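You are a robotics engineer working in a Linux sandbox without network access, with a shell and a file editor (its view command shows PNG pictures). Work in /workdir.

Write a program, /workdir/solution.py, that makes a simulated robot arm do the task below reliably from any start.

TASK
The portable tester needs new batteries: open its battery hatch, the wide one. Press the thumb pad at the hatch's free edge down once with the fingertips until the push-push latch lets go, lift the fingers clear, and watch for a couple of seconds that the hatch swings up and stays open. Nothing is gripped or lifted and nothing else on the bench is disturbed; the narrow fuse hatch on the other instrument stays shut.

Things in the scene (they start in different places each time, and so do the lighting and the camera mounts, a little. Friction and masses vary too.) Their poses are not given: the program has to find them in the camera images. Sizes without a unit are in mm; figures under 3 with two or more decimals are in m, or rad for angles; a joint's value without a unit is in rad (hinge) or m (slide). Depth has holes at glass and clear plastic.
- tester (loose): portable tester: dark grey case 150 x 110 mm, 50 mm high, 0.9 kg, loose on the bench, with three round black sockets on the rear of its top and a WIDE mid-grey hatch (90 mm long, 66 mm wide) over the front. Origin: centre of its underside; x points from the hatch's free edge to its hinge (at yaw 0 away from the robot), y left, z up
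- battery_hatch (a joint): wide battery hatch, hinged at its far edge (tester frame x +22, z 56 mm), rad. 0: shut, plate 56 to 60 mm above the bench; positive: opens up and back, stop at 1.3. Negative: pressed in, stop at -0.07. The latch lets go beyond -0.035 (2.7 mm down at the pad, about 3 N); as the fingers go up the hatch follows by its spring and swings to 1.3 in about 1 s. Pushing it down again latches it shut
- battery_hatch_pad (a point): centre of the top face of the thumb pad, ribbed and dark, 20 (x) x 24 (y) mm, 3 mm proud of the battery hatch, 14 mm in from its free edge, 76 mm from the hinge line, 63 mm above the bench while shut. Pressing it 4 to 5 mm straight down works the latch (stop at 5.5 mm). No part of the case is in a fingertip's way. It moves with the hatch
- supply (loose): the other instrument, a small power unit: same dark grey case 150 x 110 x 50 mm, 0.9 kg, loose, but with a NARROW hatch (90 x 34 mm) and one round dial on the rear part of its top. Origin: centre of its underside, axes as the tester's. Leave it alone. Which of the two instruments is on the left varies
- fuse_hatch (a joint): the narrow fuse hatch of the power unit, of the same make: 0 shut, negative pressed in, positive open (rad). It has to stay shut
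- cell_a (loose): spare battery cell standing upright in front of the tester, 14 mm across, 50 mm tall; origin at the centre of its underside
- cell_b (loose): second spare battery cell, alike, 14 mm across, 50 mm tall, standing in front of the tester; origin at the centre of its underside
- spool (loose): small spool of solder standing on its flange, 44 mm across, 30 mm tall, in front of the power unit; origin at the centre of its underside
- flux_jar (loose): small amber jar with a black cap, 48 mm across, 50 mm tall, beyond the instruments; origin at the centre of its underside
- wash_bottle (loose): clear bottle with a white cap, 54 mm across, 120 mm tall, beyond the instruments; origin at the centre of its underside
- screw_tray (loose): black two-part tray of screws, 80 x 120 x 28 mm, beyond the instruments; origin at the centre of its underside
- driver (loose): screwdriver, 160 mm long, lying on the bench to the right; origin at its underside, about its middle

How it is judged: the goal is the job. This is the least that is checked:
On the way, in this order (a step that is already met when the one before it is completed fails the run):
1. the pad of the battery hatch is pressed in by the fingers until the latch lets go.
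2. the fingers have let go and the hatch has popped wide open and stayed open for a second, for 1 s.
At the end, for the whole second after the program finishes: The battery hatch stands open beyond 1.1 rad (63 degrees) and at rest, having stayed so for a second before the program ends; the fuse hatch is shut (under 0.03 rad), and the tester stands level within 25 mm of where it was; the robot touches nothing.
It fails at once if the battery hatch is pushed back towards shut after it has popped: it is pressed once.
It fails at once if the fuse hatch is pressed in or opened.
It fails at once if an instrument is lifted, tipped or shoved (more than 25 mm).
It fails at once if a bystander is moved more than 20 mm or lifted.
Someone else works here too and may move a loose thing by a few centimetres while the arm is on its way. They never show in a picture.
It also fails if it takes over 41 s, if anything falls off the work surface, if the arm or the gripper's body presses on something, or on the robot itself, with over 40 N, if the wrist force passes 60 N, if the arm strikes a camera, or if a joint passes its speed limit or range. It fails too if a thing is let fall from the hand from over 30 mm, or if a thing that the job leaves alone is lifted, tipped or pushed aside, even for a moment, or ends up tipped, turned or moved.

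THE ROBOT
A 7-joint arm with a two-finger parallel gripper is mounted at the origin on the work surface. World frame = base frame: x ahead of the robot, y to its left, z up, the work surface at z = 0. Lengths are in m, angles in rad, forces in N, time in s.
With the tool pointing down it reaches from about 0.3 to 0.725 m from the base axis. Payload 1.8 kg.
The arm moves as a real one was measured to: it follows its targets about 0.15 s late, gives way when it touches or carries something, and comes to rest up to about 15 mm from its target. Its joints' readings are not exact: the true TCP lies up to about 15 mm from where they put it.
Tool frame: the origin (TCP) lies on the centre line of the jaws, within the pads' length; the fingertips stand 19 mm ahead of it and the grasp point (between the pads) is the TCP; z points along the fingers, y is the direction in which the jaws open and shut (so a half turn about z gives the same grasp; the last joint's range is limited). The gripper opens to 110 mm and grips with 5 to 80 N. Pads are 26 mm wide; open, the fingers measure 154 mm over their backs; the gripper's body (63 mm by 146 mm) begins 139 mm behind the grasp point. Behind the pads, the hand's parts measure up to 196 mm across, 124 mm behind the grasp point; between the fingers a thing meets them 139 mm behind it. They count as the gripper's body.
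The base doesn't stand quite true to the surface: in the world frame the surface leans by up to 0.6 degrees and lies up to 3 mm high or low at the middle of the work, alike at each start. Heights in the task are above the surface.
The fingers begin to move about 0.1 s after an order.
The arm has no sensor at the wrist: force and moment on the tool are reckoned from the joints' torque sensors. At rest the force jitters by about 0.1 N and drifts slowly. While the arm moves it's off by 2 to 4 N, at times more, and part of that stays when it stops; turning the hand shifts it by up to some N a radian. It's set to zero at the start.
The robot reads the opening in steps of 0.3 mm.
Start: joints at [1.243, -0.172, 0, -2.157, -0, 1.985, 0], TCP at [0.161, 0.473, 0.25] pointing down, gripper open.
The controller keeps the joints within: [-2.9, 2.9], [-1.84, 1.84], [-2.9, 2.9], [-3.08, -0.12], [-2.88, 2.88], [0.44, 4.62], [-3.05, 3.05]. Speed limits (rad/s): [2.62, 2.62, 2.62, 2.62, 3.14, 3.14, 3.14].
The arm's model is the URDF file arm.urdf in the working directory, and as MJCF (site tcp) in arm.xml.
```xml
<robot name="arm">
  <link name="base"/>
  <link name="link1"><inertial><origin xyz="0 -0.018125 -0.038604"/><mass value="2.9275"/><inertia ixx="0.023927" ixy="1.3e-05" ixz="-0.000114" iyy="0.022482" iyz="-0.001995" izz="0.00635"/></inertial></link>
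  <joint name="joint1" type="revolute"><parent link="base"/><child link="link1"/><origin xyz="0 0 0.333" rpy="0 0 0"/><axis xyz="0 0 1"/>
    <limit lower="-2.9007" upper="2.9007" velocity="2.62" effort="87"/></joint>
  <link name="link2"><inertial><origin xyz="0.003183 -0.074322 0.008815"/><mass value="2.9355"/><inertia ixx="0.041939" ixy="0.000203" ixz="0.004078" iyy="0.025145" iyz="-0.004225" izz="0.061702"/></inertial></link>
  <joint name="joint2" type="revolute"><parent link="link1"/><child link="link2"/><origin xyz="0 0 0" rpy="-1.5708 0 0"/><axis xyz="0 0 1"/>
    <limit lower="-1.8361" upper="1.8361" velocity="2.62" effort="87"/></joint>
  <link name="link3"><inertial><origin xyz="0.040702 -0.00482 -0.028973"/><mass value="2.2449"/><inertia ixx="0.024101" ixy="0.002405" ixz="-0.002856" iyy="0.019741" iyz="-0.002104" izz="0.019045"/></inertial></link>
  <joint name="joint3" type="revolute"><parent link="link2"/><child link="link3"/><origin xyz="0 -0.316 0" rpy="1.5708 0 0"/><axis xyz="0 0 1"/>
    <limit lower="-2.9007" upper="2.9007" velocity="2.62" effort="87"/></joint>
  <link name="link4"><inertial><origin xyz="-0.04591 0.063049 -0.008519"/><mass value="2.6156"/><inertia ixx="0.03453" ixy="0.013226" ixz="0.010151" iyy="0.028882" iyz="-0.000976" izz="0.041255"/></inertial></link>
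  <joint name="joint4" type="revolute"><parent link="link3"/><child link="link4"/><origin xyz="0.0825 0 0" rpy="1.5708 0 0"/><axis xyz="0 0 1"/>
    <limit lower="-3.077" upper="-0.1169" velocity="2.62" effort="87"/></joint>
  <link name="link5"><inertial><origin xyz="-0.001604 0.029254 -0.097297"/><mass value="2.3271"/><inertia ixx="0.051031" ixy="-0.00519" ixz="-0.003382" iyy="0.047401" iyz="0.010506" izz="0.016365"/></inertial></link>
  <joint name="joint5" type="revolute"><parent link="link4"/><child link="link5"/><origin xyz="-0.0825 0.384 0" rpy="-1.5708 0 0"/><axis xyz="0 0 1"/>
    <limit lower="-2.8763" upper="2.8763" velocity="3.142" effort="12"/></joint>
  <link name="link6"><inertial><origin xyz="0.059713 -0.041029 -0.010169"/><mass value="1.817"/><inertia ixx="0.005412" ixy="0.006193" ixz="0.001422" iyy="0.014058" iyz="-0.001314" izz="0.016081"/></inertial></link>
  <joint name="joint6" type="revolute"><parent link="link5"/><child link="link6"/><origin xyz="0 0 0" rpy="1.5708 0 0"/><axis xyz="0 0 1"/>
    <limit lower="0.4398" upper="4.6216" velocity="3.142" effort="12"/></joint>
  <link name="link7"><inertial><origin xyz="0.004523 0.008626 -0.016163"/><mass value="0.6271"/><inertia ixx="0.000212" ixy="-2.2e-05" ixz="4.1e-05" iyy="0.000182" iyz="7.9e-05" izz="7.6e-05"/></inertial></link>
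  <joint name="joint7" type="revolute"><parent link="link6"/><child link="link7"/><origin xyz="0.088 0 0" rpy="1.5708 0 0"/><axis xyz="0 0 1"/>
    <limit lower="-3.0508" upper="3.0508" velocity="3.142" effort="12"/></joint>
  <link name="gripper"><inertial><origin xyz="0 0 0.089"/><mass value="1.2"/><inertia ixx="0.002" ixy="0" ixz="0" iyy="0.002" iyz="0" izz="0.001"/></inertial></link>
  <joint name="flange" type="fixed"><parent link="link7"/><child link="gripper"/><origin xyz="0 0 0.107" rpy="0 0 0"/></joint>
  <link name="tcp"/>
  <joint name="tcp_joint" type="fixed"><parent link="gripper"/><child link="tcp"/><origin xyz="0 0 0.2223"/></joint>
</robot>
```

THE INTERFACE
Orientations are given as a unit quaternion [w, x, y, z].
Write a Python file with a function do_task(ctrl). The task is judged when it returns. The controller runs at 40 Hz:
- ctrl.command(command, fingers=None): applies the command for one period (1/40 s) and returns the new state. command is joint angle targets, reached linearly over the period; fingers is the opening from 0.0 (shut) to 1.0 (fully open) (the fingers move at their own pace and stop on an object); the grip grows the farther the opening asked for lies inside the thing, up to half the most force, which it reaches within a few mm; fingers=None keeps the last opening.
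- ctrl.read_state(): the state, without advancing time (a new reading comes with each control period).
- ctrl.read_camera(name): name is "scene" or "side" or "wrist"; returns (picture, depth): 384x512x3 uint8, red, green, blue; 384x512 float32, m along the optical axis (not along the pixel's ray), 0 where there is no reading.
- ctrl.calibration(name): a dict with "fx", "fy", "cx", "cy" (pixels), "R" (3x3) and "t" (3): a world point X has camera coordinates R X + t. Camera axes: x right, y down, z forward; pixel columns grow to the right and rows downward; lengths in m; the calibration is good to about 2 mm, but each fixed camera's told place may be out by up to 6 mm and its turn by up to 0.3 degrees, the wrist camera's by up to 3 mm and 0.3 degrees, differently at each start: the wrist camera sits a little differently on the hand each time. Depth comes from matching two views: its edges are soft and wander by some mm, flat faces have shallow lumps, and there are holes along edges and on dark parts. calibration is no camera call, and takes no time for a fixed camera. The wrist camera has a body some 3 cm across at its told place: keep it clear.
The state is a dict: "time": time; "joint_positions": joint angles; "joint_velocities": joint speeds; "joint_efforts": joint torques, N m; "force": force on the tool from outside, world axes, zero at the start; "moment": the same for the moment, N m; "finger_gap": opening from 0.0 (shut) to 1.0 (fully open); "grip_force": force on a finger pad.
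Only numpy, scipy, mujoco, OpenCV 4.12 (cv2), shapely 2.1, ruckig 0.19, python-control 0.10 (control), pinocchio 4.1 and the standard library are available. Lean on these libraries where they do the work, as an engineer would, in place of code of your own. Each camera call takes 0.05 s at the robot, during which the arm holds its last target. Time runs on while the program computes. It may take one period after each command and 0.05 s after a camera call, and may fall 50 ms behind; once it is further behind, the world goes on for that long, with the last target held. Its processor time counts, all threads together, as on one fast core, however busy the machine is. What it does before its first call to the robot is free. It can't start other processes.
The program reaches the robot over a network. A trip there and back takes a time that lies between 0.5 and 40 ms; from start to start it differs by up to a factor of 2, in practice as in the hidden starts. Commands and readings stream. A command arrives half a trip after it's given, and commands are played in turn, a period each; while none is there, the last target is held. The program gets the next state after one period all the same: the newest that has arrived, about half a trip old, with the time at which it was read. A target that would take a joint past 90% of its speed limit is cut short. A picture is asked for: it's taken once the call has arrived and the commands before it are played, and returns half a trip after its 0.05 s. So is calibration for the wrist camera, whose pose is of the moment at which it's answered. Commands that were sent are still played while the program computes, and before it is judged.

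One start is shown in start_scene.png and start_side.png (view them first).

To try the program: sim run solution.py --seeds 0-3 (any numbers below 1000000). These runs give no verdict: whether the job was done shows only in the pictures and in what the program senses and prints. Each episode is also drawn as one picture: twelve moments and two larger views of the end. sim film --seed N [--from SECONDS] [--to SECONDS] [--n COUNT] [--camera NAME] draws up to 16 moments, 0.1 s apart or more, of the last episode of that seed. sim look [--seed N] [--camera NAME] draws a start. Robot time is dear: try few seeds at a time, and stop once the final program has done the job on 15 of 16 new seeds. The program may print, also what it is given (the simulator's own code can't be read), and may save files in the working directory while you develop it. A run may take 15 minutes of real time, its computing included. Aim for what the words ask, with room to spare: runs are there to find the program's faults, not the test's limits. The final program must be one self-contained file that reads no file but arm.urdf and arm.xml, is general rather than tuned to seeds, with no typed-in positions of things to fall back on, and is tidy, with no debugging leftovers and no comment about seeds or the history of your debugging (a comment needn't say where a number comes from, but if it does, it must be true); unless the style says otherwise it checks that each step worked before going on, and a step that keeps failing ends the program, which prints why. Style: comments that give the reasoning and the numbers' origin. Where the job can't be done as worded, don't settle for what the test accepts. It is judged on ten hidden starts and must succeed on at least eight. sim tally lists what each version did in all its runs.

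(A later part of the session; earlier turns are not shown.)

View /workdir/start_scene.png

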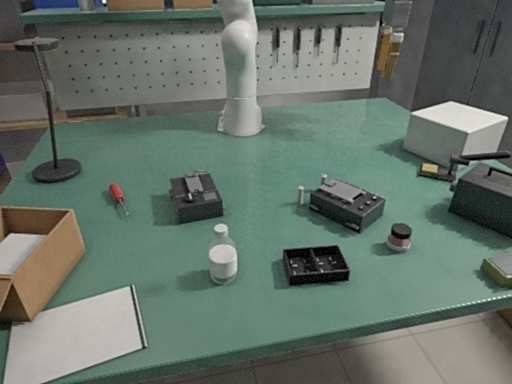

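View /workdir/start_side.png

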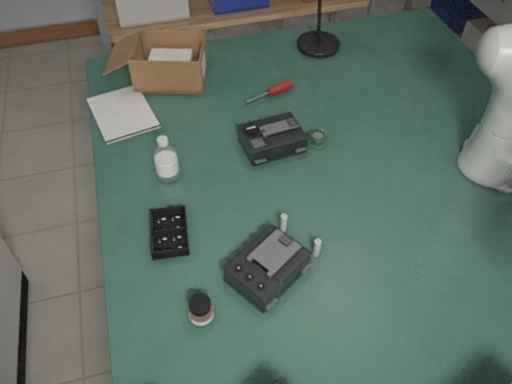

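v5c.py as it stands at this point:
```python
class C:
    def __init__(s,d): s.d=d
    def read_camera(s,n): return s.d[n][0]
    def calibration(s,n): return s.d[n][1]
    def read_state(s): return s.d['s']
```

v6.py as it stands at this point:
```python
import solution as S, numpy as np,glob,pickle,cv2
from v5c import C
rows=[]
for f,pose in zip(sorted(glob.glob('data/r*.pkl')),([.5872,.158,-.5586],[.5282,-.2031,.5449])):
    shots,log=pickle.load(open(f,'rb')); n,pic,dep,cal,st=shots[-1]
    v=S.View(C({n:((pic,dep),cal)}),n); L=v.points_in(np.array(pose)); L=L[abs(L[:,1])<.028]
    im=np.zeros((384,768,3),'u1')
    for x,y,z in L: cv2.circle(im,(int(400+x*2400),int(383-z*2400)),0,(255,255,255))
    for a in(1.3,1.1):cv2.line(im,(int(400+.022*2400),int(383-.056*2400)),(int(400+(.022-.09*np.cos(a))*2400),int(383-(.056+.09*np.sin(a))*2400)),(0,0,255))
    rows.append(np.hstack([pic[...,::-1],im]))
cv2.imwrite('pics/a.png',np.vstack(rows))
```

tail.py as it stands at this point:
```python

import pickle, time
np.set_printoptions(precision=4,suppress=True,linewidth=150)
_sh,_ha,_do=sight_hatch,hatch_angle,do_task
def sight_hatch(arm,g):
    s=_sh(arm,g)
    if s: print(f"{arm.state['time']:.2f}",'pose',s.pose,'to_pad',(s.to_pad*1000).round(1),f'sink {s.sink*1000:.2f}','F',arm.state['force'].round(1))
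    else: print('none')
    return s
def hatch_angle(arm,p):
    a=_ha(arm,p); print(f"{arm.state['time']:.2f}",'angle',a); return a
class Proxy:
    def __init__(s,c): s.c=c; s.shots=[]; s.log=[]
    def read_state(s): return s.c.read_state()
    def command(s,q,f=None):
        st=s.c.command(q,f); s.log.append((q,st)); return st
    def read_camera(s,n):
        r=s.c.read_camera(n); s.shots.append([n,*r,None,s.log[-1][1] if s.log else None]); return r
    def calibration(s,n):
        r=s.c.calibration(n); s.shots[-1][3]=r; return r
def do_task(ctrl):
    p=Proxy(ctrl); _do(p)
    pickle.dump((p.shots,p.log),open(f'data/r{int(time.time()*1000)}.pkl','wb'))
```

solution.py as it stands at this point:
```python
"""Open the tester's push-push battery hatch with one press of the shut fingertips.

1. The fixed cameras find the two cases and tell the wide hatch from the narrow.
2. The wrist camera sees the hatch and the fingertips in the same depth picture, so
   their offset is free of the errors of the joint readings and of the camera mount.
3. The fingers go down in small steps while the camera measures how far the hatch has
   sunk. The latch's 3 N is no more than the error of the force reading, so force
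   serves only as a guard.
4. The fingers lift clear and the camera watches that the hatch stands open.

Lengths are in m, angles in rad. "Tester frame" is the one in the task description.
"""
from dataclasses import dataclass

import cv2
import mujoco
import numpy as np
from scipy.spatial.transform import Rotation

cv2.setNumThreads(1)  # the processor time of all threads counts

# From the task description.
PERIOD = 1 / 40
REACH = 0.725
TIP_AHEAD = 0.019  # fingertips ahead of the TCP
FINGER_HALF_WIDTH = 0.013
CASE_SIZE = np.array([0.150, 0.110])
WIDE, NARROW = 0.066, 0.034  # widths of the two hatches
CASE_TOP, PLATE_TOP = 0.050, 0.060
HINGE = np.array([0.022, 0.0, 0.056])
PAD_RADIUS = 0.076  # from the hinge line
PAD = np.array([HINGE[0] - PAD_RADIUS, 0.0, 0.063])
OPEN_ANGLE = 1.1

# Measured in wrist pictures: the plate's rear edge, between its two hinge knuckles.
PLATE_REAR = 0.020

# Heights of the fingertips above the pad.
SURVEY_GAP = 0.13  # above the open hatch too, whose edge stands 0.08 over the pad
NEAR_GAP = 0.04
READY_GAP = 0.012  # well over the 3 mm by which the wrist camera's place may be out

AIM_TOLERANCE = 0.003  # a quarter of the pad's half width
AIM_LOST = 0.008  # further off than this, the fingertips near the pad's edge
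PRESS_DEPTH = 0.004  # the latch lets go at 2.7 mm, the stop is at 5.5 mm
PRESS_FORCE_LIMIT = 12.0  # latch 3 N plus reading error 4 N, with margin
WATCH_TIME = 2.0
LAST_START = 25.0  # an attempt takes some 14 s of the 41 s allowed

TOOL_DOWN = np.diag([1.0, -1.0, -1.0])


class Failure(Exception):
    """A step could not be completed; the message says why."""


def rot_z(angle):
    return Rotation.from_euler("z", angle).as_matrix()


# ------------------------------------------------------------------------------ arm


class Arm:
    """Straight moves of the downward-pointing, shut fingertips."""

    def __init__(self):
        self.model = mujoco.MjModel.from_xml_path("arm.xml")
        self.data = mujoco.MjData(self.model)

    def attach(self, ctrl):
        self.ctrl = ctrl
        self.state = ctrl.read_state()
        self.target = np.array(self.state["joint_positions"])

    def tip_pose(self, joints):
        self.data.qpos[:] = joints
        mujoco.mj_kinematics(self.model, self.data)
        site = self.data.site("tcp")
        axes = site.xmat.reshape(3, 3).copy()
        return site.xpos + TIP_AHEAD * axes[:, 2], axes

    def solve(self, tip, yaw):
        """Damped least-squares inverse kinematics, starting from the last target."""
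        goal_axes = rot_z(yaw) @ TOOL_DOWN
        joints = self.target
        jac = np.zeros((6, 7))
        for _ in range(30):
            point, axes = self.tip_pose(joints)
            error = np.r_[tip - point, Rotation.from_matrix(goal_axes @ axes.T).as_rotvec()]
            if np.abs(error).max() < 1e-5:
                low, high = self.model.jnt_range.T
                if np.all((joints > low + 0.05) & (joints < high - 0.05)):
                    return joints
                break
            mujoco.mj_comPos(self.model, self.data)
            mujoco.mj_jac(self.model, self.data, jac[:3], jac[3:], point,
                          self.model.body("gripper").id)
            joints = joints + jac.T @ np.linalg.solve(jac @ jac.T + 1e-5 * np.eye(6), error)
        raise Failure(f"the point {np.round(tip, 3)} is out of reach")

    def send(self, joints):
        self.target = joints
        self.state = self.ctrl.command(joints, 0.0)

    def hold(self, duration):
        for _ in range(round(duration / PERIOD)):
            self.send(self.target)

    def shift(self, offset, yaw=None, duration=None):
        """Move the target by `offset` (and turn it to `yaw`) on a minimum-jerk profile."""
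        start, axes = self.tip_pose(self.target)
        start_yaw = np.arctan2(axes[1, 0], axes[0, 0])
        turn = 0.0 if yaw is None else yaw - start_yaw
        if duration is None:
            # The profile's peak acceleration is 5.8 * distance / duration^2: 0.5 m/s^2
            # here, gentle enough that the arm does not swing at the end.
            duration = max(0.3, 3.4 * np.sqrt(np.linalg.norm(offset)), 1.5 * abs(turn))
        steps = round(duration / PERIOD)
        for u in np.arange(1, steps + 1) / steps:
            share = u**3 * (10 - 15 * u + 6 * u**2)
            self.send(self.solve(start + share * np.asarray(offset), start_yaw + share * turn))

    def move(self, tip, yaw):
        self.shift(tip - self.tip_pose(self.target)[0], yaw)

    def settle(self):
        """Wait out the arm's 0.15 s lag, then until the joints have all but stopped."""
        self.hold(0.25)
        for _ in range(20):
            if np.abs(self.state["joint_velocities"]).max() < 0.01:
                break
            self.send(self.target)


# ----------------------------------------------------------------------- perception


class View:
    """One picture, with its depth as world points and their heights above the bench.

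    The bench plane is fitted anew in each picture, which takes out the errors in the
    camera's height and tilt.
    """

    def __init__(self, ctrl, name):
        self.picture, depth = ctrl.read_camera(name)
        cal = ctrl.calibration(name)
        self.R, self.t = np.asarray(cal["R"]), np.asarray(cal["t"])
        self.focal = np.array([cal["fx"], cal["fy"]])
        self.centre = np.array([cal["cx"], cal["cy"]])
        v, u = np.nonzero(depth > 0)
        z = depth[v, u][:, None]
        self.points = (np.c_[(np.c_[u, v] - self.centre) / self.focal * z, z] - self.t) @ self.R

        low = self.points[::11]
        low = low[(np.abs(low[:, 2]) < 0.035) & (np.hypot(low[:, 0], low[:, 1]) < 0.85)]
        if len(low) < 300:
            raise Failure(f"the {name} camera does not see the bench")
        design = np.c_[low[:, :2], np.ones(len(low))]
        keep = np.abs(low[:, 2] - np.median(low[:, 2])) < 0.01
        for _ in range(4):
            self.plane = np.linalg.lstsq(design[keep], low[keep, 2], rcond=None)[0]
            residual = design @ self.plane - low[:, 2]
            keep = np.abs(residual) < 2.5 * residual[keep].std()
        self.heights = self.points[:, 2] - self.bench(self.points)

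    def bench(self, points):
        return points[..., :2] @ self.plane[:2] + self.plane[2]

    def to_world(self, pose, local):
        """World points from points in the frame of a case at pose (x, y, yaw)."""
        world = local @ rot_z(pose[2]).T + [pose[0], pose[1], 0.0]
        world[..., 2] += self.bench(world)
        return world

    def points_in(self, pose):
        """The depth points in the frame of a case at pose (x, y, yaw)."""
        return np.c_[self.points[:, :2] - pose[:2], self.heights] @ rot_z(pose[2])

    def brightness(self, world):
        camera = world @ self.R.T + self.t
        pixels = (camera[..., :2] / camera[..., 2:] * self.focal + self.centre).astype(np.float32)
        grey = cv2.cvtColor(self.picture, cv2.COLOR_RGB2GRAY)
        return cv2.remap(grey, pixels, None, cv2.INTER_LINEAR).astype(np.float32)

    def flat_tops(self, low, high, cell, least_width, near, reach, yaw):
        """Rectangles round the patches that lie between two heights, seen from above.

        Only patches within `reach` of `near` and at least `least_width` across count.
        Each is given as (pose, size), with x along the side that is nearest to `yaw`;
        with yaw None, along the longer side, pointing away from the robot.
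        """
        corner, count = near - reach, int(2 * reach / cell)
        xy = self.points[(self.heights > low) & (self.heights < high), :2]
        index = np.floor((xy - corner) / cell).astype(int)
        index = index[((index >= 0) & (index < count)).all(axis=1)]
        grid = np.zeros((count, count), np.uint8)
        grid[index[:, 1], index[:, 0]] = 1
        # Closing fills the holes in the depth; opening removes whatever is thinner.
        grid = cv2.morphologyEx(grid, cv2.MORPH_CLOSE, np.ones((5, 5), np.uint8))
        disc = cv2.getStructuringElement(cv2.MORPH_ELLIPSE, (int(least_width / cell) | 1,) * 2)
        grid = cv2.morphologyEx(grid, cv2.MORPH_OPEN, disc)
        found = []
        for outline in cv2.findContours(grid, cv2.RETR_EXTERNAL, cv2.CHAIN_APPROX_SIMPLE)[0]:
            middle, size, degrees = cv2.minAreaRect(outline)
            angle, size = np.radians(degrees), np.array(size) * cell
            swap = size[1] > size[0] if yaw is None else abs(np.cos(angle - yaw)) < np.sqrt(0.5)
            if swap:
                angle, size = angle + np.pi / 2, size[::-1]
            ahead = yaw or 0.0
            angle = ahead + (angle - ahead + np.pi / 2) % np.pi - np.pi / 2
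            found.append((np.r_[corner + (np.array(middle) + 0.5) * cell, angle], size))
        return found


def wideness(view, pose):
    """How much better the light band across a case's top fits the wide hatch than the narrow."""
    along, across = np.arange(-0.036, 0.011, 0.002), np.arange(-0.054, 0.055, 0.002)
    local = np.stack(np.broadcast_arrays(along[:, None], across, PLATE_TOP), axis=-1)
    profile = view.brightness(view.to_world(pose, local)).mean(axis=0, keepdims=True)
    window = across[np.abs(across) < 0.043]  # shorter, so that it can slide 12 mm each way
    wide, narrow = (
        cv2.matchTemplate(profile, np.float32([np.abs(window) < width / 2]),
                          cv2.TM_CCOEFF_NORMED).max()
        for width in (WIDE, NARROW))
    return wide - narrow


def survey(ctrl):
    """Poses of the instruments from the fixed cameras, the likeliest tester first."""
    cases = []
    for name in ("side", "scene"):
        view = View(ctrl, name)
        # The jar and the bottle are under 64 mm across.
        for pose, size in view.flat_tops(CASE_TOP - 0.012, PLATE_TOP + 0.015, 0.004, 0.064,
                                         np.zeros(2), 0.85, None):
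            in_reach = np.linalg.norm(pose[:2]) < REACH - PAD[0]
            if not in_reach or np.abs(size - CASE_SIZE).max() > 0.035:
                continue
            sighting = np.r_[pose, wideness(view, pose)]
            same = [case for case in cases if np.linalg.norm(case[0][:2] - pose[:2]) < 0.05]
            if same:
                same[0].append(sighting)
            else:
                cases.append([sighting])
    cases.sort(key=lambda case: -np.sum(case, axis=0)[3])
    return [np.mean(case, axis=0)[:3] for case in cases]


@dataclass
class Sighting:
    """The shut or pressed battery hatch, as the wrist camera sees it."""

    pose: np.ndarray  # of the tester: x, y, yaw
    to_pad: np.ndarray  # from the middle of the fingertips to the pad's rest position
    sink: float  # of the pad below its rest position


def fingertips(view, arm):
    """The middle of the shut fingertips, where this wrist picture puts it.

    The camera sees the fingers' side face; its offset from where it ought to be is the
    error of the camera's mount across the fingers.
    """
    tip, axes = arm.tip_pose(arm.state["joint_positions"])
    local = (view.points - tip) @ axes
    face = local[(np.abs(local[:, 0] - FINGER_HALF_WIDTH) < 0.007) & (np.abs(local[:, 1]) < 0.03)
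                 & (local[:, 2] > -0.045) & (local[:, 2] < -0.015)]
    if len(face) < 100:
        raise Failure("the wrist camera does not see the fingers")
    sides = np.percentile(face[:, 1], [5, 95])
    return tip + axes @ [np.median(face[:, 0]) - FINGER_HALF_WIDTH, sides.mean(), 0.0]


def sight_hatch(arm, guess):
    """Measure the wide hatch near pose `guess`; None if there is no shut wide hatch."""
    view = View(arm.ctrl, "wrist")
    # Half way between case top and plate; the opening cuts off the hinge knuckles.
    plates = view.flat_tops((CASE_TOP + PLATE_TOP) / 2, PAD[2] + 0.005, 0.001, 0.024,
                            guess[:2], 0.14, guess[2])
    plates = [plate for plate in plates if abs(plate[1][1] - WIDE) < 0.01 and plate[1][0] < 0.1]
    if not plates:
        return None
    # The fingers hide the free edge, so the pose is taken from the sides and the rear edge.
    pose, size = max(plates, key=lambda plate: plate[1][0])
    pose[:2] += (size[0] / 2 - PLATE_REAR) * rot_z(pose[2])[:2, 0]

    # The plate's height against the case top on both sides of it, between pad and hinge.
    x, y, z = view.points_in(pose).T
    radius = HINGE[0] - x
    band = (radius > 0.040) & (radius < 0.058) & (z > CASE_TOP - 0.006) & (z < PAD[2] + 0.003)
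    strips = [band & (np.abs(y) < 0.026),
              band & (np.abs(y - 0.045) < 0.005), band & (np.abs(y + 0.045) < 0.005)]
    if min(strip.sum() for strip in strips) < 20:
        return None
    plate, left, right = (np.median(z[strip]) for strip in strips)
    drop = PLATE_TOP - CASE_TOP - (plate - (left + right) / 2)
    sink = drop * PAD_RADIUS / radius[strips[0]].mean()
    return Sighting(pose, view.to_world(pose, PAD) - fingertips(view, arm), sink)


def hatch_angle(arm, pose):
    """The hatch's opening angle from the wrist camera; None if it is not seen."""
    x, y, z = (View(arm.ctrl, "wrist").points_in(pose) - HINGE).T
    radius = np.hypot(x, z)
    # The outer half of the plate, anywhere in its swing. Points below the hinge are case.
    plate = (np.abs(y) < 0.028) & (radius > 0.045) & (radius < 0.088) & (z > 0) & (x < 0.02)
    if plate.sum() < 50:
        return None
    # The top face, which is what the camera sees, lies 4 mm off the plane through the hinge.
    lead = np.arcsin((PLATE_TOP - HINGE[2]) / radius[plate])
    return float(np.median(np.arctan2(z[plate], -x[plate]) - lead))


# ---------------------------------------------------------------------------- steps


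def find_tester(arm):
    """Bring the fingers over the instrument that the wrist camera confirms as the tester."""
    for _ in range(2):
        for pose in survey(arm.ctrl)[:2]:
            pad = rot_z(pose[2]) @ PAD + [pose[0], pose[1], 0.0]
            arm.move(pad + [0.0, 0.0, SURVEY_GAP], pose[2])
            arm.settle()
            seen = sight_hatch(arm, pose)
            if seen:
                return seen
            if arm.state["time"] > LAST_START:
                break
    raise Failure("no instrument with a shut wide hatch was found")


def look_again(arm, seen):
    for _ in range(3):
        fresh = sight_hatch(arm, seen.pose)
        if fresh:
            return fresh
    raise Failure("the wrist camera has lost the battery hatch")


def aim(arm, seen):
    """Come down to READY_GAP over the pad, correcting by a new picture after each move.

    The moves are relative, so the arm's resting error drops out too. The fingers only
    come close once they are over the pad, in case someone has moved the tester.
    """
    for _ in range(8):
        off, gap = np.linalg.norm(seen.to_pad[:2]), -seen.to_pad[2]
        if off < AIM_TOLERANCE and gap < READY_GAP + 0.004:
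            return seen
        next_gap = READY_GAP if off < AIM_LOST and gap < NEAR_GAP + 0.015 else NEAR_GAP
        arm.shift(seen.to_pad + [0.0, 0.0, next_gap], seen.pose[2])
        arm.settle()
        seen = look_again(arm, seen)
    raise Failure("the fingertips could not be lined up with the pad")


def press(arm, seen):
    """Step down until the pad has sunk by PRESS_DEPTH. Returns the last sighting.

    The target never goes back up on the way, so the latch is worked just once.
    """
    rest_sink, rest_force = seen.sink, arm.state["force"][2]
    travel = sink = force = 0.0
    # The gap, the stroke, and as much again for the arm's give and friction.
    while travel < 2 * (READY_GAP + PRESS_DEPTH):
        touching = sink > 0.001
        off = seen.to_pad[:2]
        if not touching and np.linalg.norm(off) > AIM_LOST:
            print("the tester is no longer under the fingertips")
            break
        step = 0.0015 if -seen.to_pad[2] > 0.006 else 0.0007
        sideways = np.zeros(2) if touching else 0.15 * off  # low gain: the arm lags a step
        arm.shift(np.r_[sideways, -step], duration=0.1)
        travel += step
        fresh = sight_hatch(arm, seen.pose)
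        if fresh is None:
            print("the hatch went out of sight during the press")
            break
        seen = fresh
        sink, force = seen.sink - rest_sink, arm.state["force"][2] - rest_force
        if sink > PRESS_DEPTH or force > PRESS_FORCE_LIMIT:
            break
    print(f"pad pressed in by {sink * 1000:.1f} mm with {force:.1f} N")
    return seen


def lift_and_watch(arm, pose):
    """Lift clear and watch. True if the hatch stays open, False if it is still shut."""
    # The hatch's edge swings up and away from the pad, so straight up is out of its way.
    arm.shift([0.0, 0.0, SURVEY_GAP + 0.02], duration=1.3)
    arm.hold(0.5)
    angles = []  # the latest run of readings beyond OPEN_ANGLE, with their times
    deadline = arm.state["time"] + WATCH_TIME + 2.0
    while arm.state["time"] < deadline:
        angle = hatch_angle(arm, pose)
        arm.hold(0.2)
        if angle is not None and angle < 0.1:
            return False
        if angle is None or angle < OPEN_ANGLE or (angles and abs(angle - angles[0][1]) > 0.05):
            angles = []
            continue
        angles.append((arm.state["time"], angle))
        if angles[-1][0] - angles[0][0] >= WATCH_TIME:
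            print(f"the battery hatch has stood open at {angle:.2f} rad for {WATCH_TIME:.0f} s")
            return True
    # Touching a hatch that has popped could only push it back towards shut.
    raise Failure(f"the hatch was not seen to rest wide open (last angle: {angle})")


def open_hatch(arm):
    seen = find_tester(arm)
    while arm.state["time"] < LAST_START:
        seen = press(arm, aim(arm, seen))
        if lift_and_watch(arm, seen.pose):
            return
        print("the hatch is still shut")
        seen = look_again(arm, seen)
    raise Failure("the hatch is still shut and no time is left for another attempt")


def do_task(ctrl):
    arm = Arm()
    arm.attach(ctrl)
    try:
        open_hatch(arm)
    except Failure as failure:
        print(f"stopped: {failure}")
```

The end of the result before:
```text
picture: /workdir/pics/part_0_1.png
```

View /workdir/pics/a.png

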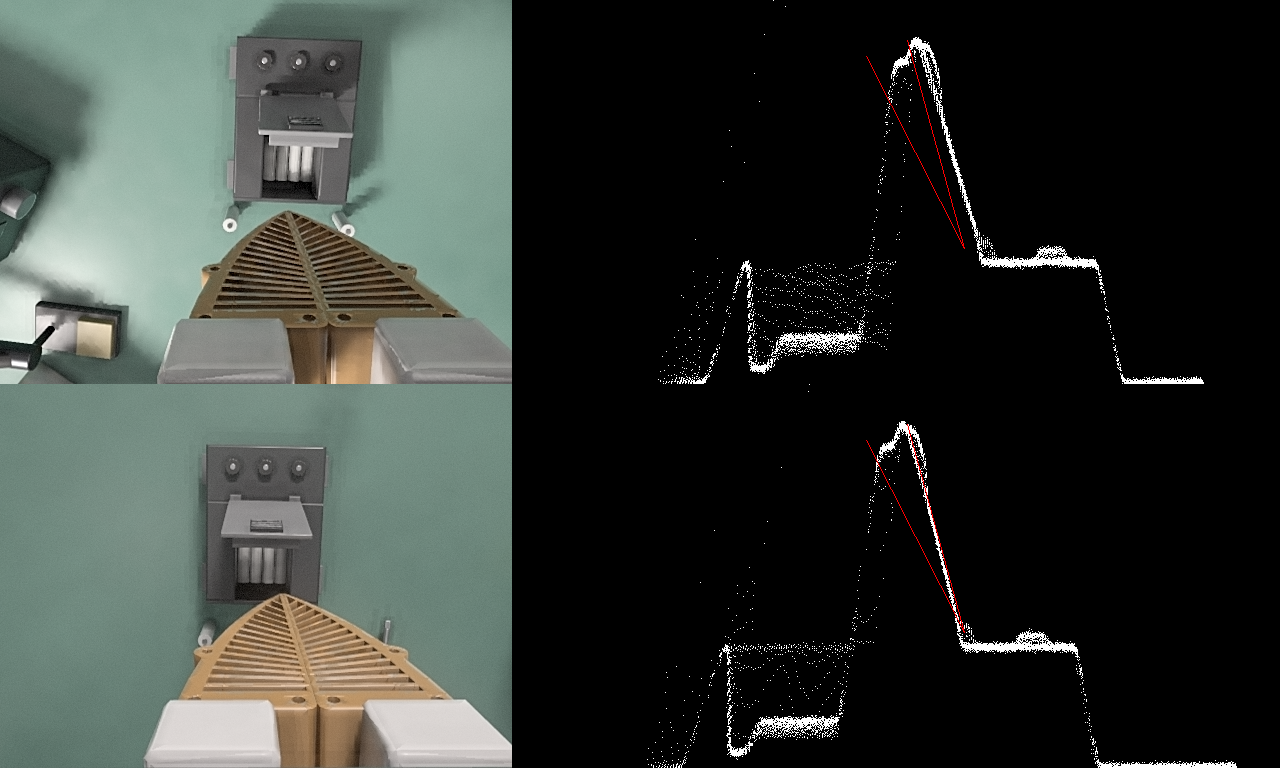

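```bash
cd /workdir; python - <<'E'
s=open('solution.py').read()
def rep(a,b):
    global s
    assert s.count(a)==1,a
    s=s.replace(a,b)
rep('''def wideness(''','''def pose_from_rear(rectangle, rear):
    """The tester's pose from a rectangle on its top whose rear edge lies at x = `rear`.

    The front edges are not used because the fingers may hide them.
    """
    pose, size = rectangle
    return np.r_[pose[:2] + (size[0] / 2 - rear) * rot_z(pose[2])[:2, 0], pose[2]]


def wideness(''')
rep('''    # The fingers hide the free edge, so the pose is taken from the sides and the rear edge.
    pose, size = max(plates, key=lambda plate: plate[1][0])
    pose[:2] += (size[0] / 2 - PLATE_REAR) * rot_z(pose[2])[:2, 0]
''','''    pose = pose_from_rear(max(plates, key=lambda plate: plate[1][0]), PLATE_REAR)
''')
rep('''def hatch_angle(arm, pose):
    """The hatch's opening angle from the wrist camera; None if it is not seen."""
    x, y, z = (View(arm.ctrl, "wrist").points_in(pose) - HINGE).T
''','''def hatch_angle(arm, guess):
    """The hatch's opening angle from the wrist camera; None if it is not seen."""
    view = View(arm.ctrl, "wrist")
    # The case is found anew: the joints' errors shift it by some mm as the arm moves.
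    # The heights take in the open hatch, whose edge stands 0.145 above the bench.
    cases = view.flat_tops(CASE_TOP - 0.01, 0.15, 0.002, 0.04, guess[:2], 0.14, guess[2])
    cases = [case for case in cases if abs(case[1][1] - CASE_SIZE[1]) < 0.015]
    if not cases:
        return None
    case = min(cases, key=lambda case: np.linalg.norm(case[0][:2] - guess[:2]))
    x, y, z = (view.points_in(pose_from_rear(case, CASE_SIZE[0] / 2)) - HINGE).T
''')
rep('''def find_tester(arm):
    """Bring the fingers over the instrument that the wrist camera confirms as the tester."""
    for _ in range(2):
        for pose in survey(arm.ctrl)[:2]:
            pad = rot_z(pose[2]) @ PAD + [pose[0], pose[1], 0.0]
            arm.move(pad + [0.0, 0.0, SURVEY_GAP], pose[2])
            arm.settle()
            seen = sight_hatch(arm, pose)
            if seen:
                return seen
            if arm.state["time"] > LAST_START:
                break
    raise Failure("no instrument with a shut wide hatch was found")


def look_again(arm, seen):
    for _ in range(3):
        fresh = sight_hatch(arm, seen.pose)
        if fresh:
            return fresh
    raise Failure("the wrist camera has lost the battery hatch")
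''','''def look_from_above(arm, pose):
    """Sight the hatch from where it stays in view if someone has moved it by a few cm."""
    # 20 mm in front of the pad, so that the fingers hide less of the hatch.
    over = rot_z(pose[2]) @ (PAD + [-0.02, 0.0, SURVEY_GAP]) + [pose[0], pose[1], 0.0]
    arm.move(over, pose[2])
    arm.settle()
    return sight_hatch(arm, pose) or sight_hatch(arm, pose)


def find_tester(arm):
    """Bring the fingers over the instrument that the wrist camera confirms as the tester."""
    for _ in range(2):
        for pose in survey(arm.ctrl)[:2]:
            seen = look_from_above(arm, pose)
            if seen:
                return seen
    raise Failure("no instrument with a shut wide hatch was found")


def look_again(arm, seen):
    fresh = sight_hatch(arm, seen.pose) or look_from_above(arm, seen.pose)
    if fresh is None:
        raise Failure("the wrist camera has lost the battery hatch")
    return fresh
''')
rep('''    # The gap, the stroke, and as much again for the arm's give and friction.
    while travel < 2 * (READY_GAP + PRESS_DEPTH):
''','''    # The target has to run on past gap and stroke by the arm's resting error and give.
    while travel < READY_GAP + PRESS_DEPTH + 0.025:
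''')
rep("step = 0.0015 if -seen.to_pad[2] > 0.006 else 0.0007","step = 0.0005 if touching else 0.0008 if -seen.to_pad[2] < 0.006 else 0.0015")
rep("fresh = sight_hatch(arm, seen.pose)\n        if fresh is None:\n            print","fresh = sight_hatch(arm, seen.pose) or sight_hatch(arm, seen.pose)\n        if fresh is None:\n            print")
rep("PRESS_DEPTH = 0.004  # the latch lets go at 2.7 mm, the stop is at 5.5 mm","# The latch lets go at 2.7 mm and the stop is at 5.5 mm; the lagging arm runs on a little.\nPRESS_DEPTH = 0.004")
rep("LAST_START = 25.0  # an attempt takes some 14 s of the 41 s allowed","LAST_START = 22.0  # an attempt takes some 14 s, and 41 s are allowed")
open('solution.py','w').write(s)
E
cat > v7.py <<'E'
import solution as S, numpy as np,glob,pickle,cv2
from v5c import C
np.set_printoptions(precision=4,suppress=True,linewidth=150)
for f,pose in zip(sorted(glob.glob('data/r*.pkl')),([.5872,.158,-.5586],[.5282,-.2031,.5449])):
    shots,log=pickle.load(open(f,'rb'))
    for i in (2,-3,-2,-1):
        n,pic,dep,cal,st=shots[i]; a=S.Arm();a.attach(C({n:((pic,dep),cal),'s':st})); print(S.hatch_angle(a,np.array(pose)))
    z=np.array([a.tip_pose(s['joint_positions'])[0] for q,s in log]); k=z[:,2].argmin()
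    print('last look',shots[-9][4]['time'],-shots[-9][3]['R'].T@shots[-9][3]['t']+0,a.tip_pose(shots[-9][4]['joint_positions'])[0])
    for j in range(k-10,k+26,2): print(log[j][1]['time'],z[j]*1000,log[j][1]['force'])
E
python v7.py
```

View /workdir/pics/part_0_1.png

```text
0.0038358025234534084
1.2429079076013843
1.2395925231387652
1.2412426448934968
last look 11.4417 [0.618  0.1707 0.2823] [0.5442 0.1859 0.0615]
11.3917 [544.2023 185.9237  61.6464] [ 0.6583 -6.024   2.5094]
11.4417 [544.198  185.9342  61.4949] [ 0.78   -6.1438  2.1729]
11.6083 [544.1936 185.952   61.0397] [ 0.9587 -5.6034  2.6621]
11.6583 [544.1899 185.9645  60.885 ] [ 1.0295 -5.7034  2.6817]
11.7083 [544.198  185.9619  60.7918] [ 1.5453 -5.8418  2.6391]
11.7583 [544.1929 185.9683  60.7639] [ 1.4737 -6.0163  2.7427]
11.8083 [544.2099 185.9623  60.7694] [ 1.7143 -5.8962  2.5052]
11.8583 [544.2145 185.964   60.7684] [ 1.7192 -5.8626  2.4961]
11.9083 [544.247  185.9919  60.8137] [ 1.852  -5.8814  2.1029]
11.9583 [544.5175 186.1728  61.3161] [ 1.8897 -6.3423  0.8749]
12.0083 [545.3139 186.7265  62.8485] [ 0.7534 -7.9715 -0.2237]
12.0583 [547.0059 187.8757  65.9374] [ 1.3907 -5.8489 -1.0029]
12.1083 [549.7179 189.6438  70.7191] [ 2.8561 -4.8549  0.0452]
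12.1583 [552.7159 191.8552  77.1074] [ 2.0081 -5.5601 -2.1537]
12.2083 [554.7606 193.9312  85.1211] [ 2.839  -5.5714 -2.0391]
12.2583 [555.9225 195.5285  94.6798] [ 0.5664 -4.5627 -2.7825]
12.3083 [556.5137 196.642  105.5837] [ 3.1567 -4.4361 -1.5403]
12.3583 [556.7144 197.3161 117.4234] [ 2.5036 -5.7775 -0.6518]
0.004587119474088772
1.2890444269868577
1.2888628172077308
1.2920571920117618
last look 11.7 [ 0.5398 -0.1809  0.2812] [ 0.4854 -0.2323  0.0601]
11.675 [ 485.4167 -232.2932   60.2143] [-1.1953 -0.8402  3.075 ]
11.8333 [ 485.4283 -232.2912   59.7881] [-1.9213 -1.4353  3.2131]
11.8833 [ 485.4286 -232.3011   59.6199] [-1.5765 -1.3688  2.8698]
11.9333 [ 485.4281 -232.305    59.4842] [-1.5815 -1.471   3.0246]
11.9833 [ 485.4261 -232.3111   59.4081] [-1.5464 -1.4955  3.1011]
12.0333 [ 485.4232 -232.318    59.3936] [-1.4723 -1.5552  3.1165]
12.0833 [ 485.4451 -232.335    59.4015] [-1.6165 -1.5372  3.2893]
12.1333 [ 485.4736 -232.3588   59.4113] [-1.7234 -1.415   3.2138]
12.1833 [ 485.6324 -232.4445   59.5337] [-2.1993 -0.9833  2.4436]
12.2333 [ 486.4229 -232.8719   60.2783] [-3.8312  1.6377  2.9072]
12.2833 [ 488.0836 -233.9471   62.3742] [-3.5899  1.5318  2.6388]
12.3333 [ 490.3436 -236.0225   66.3217] [-0.6705 -0.2001 -0.9315]
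12.3833 [ 493.1204 -238.9293   72.0943] [-0.9545  0.6312 -2.507 ]
12.4333 [ 496.0495 -242.034    79.5852] [-3.2782 -1.5438  1.2616]
12.4833 [ 498.3232 -244.2297   88.5932] [-1.8255  0.8657 -1.2035]
12.5333 [ 500.0137 -245.4109   98.8825] [-0.9522  0.643  -0.9997]
12.5833 [ 501.3327 -245.8666  110.1237] [-0.704   1.8218 -0.5797]
12.6333 [ 502.3142 -245.9183  121.8922] [-2.1532  1.1998  1.4007]
```

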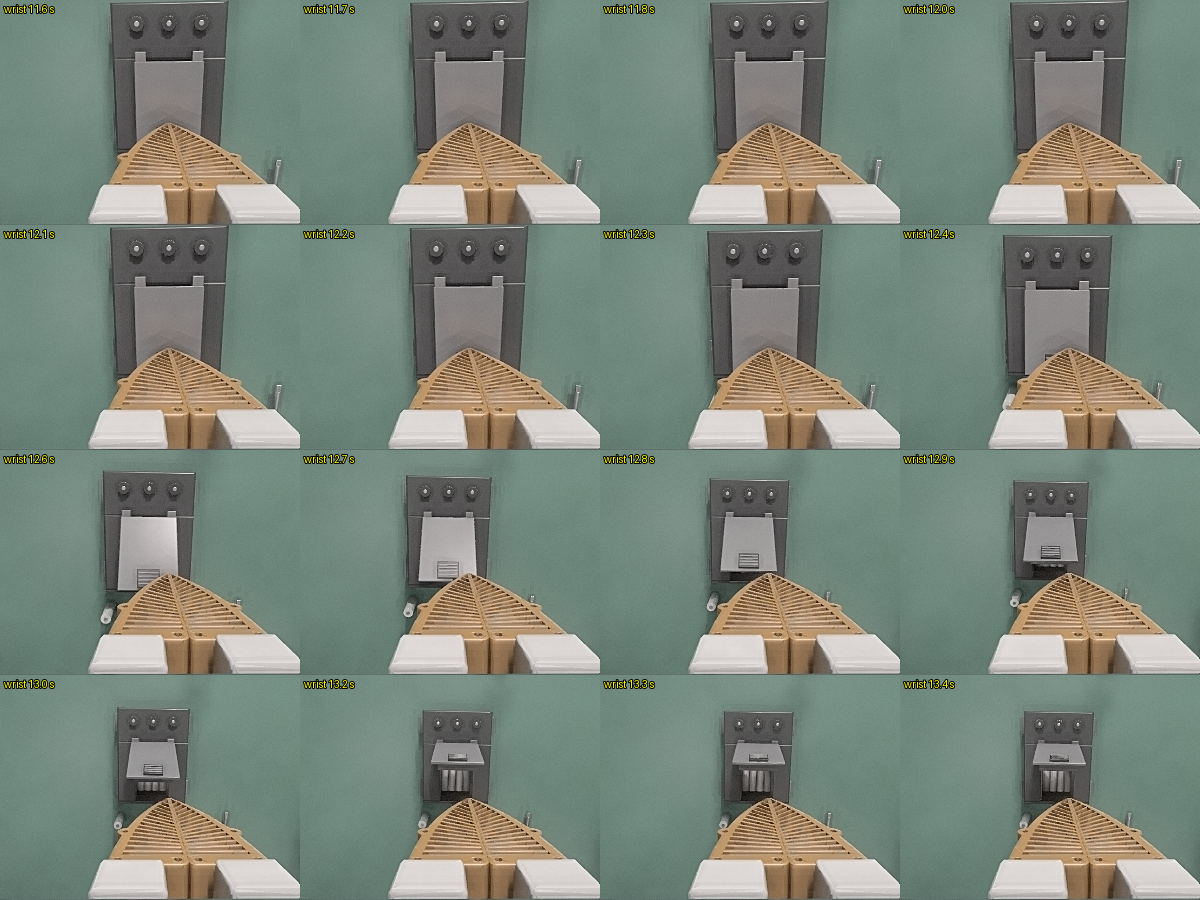

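```bash
cd /workdir; sed -i 's/^PRESS_DEPTH = 0.004/PRESS_DEPTH = 0.0037/; s/the lagging arm runs on a little\./the lagging arm runs on some 0.6 mm./; s/flat_tops(CASE_TOP - 0.01, 0.15/flat_tops(CASE_TOP - 0.005, 0.15/' solution.py
python v7.py | grep -v '\['
sed -i 's/p=Proxy(ctrl); _do(p)/p=Proxy(ctrl); _do(p); View(p,"side"); View(p,"scene")/' tail.py
rm data/r*.pkl; cat solution.py tail.py > dev.py; sim run dev.py --seeds 2-5 > o.txt; awk '/^seed/{n=0} {n++} n<9 || /pressed|hatch|stopped|none/' o.txt
cat > v8.py <<'E'
import numpy as np,glob,pickle,cv2
rows=[]
for f in sorted(glob.glob('data/r*.pkl')):
    s,log=pickle.load(open(f,'rb')); r=[]
    for a,b in((s[0],s[-2]),(s[1],s[-1])):
        r+=[b[1][...,::-1],np.clip(cv2.absdiff(a[1],b[1]).astype(int)*4,0,255).astype('u1')]
    rows.append(np.hstack(r))
cv2.imwrite('pics/a.png',np.vstack(rows))
E
python v8.py
```

View /workdir/pics/a.png

```text
0.0040400179109406735
1.2647146222023466
1.230133981095595
1.2631506494091504
0.004681406907064034
1.304821861563892
1.308153390999438
1.3058890540044543
seed 2: ran (18.52 s, 1.68 s of it while the program computed)
  peaks (forces smoothed over 0.04 s; joint_speed as a share of its limit): {'wrist_N': 3.59, 'joint_speed': 0.21}
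  printed:
    3.40 pose [ 0.5289  0.1585 -0.4845] to_pad [  37.4  -22.1 -124.7] sink 0.38 F [ 0.2 -1.7  0.9]
    4.92 pose [ 0.5279  0.1613 -0.4765] to_pad [ -3.4   4.9 -39.6] sink 0.02 F [ 0.1 -1.4  0. ]
    5.90 pose [ 0.5278  0.1624 -0.4636] to_pad [ -2.2   1.9 -12.5] sink 0.24 F [-2.4 -1.1  1.4]
    6.12 pose [ 0.5277  0.1624 -0.4636] to_pad [ -2.2   1.8 -12.5] sink 0.20 F [-2.2 -0.7  1.4]
    6.33 pose [ 0.5273  0.1618 -0.4636] to_pad [ -2.6   1.1 -12.5] sink 0.11 F [-1.2 -1.7  1.1]
    pad pressed in by 4.1 mm with 2.6 N
    the battery hatch has stood open at 1.26 rad for 2 s
seed 3: ran (19.04 s, 1.57 s of it while the program computed)
  peaks (forces smoothed over 0.04 s; joint_speed as a share of its limit): {'wrist_N': 3.68, 'joint_speed': 0.29}
  printed:
    3.47 pose [ 0.4971 -0.2084  0.0977] to_pad [  30.8  -14.8 -126. ] sink 0.11 F [-1.2 -2.7 -2.3]
    5.11 pose [ 0.4964 -0.2052  0.1107] to_pad [ -1.6   1.7 -40.2] sink 0.14 F [ 0.7 -2.1 -2.5]
    6.11 pose [ 0.4966 -0.2041  0.1171] to_pad [  1.2  -1.3 -11.9] sink 0.02 F [ 0.1  0.4 -1.6]
    6.32 pose [ 0.4968 -0.2034  0.1107] to_pad [  1.1  -0.3 -12. ] sink 0.12 F [ 0.6 -0.2 -0.5]
    6.52 pose [ 0.4972 -0.2038  0.1067] to_pad [  0.8  -1.7 -12.1] sink 0.05 F [ 0.  -0.7 -0.2]
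    pad pressed in by 4.0 mm with 2.1 N
    the battery hatch has stood open at 1.28 rad for 2 s
seed 4: ran (19.47 s, 2.79 s of it while the program computed)
  peaks (forces smoothed over 0.04 s; joint_speed as a share of its limit): {'wrist_N': 3.56, 'joint_speed': 0.19}
  printed:
    3.73 pose [ 0.6413  0.182  -0.5071] to_pad [  27.2  -17.5 -124.5] sink 0.16 F [3.7 4.7 0.2]
    5.23 pose [ 0.6393  0.1847 -0.4744] to_pad [  4.5   5.2 -39.9] sink 0.07 F [ 3.   4.9 -0.3]
    6.38 pose [ 0.6392  0.1854 -0.4825] to_pad [ -0.4   1.9 -11.9] sink -0.06 F [2.  1.5 2.1]
    6.61 pose [ 0.6397  0.1856 -0.4636] to_pad [ -0.3   1.2 -12. ] sink -0.01 F [1.9 2.1 1.9]
    6.83 pose [ 0.6393  0.1854 -0.4757] to_pad [ -0.3   1.  -12. ] sink 0.10 F [3.  2.4 2. ]
    pad pressed in by 4.0 mm with 2.8 N
    the battery hatch has stood open at 1.27 rad for 2 s
seed 5: ran (18.92 s, 2.01 s of it while the program computed)
  peaks (forces smoothed over 0.04 s; joint_speed as a share of its limit): {'wrist_N': 3.69, 'joint_speed': 0.31}
  printed:
    3.60 pose [ 0.493  -0.2162 -0.2386] to_pad [  29.9  -13.5 -128. ] sink 0.10 F [ 2.9 -2.  -2. ]
    5.26 pose [ 0.492  -0.2131 -0.2606] to_pad [ -1.    5.2 -40.3] sink 0.08 F [ 3.7 -1.3  1.9]
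    6.37 pose [ 0.4923 -0.2119 -0.245 ] to_pad [  1.2  -0.3 -12.4] sink 0.01 F [ 3.4 -1.9  0.1]
    6.60 pose [ 0.4927 -0.2114 -0.245 ] to_pad [  1.3  -0.3 -12.4] sink 0.07 F [ 3.5 -0.6  0.1]
    6.83 pose [ 0.493  -0.2113 -0.245 ] to_pad [  1.2  -1.  -12.4] sink 0.03 F [ 4.  -2.1  0.4]
    pad pressed in by 3.8 mm with 4.2 N
    the battery hatch has stood open at 1.27 rad for 2 s
seed 2 drawn, picture: /workdir/pics/film_12_2.png
seed 3 drawn, picture: /workdir/pics/film_12_3.png
seed 4 drawn, picture: /workdir/pics/film_12_4.png
seed 5 drawn, picture: /workdir/pics/film_12_5.png
4 run
```

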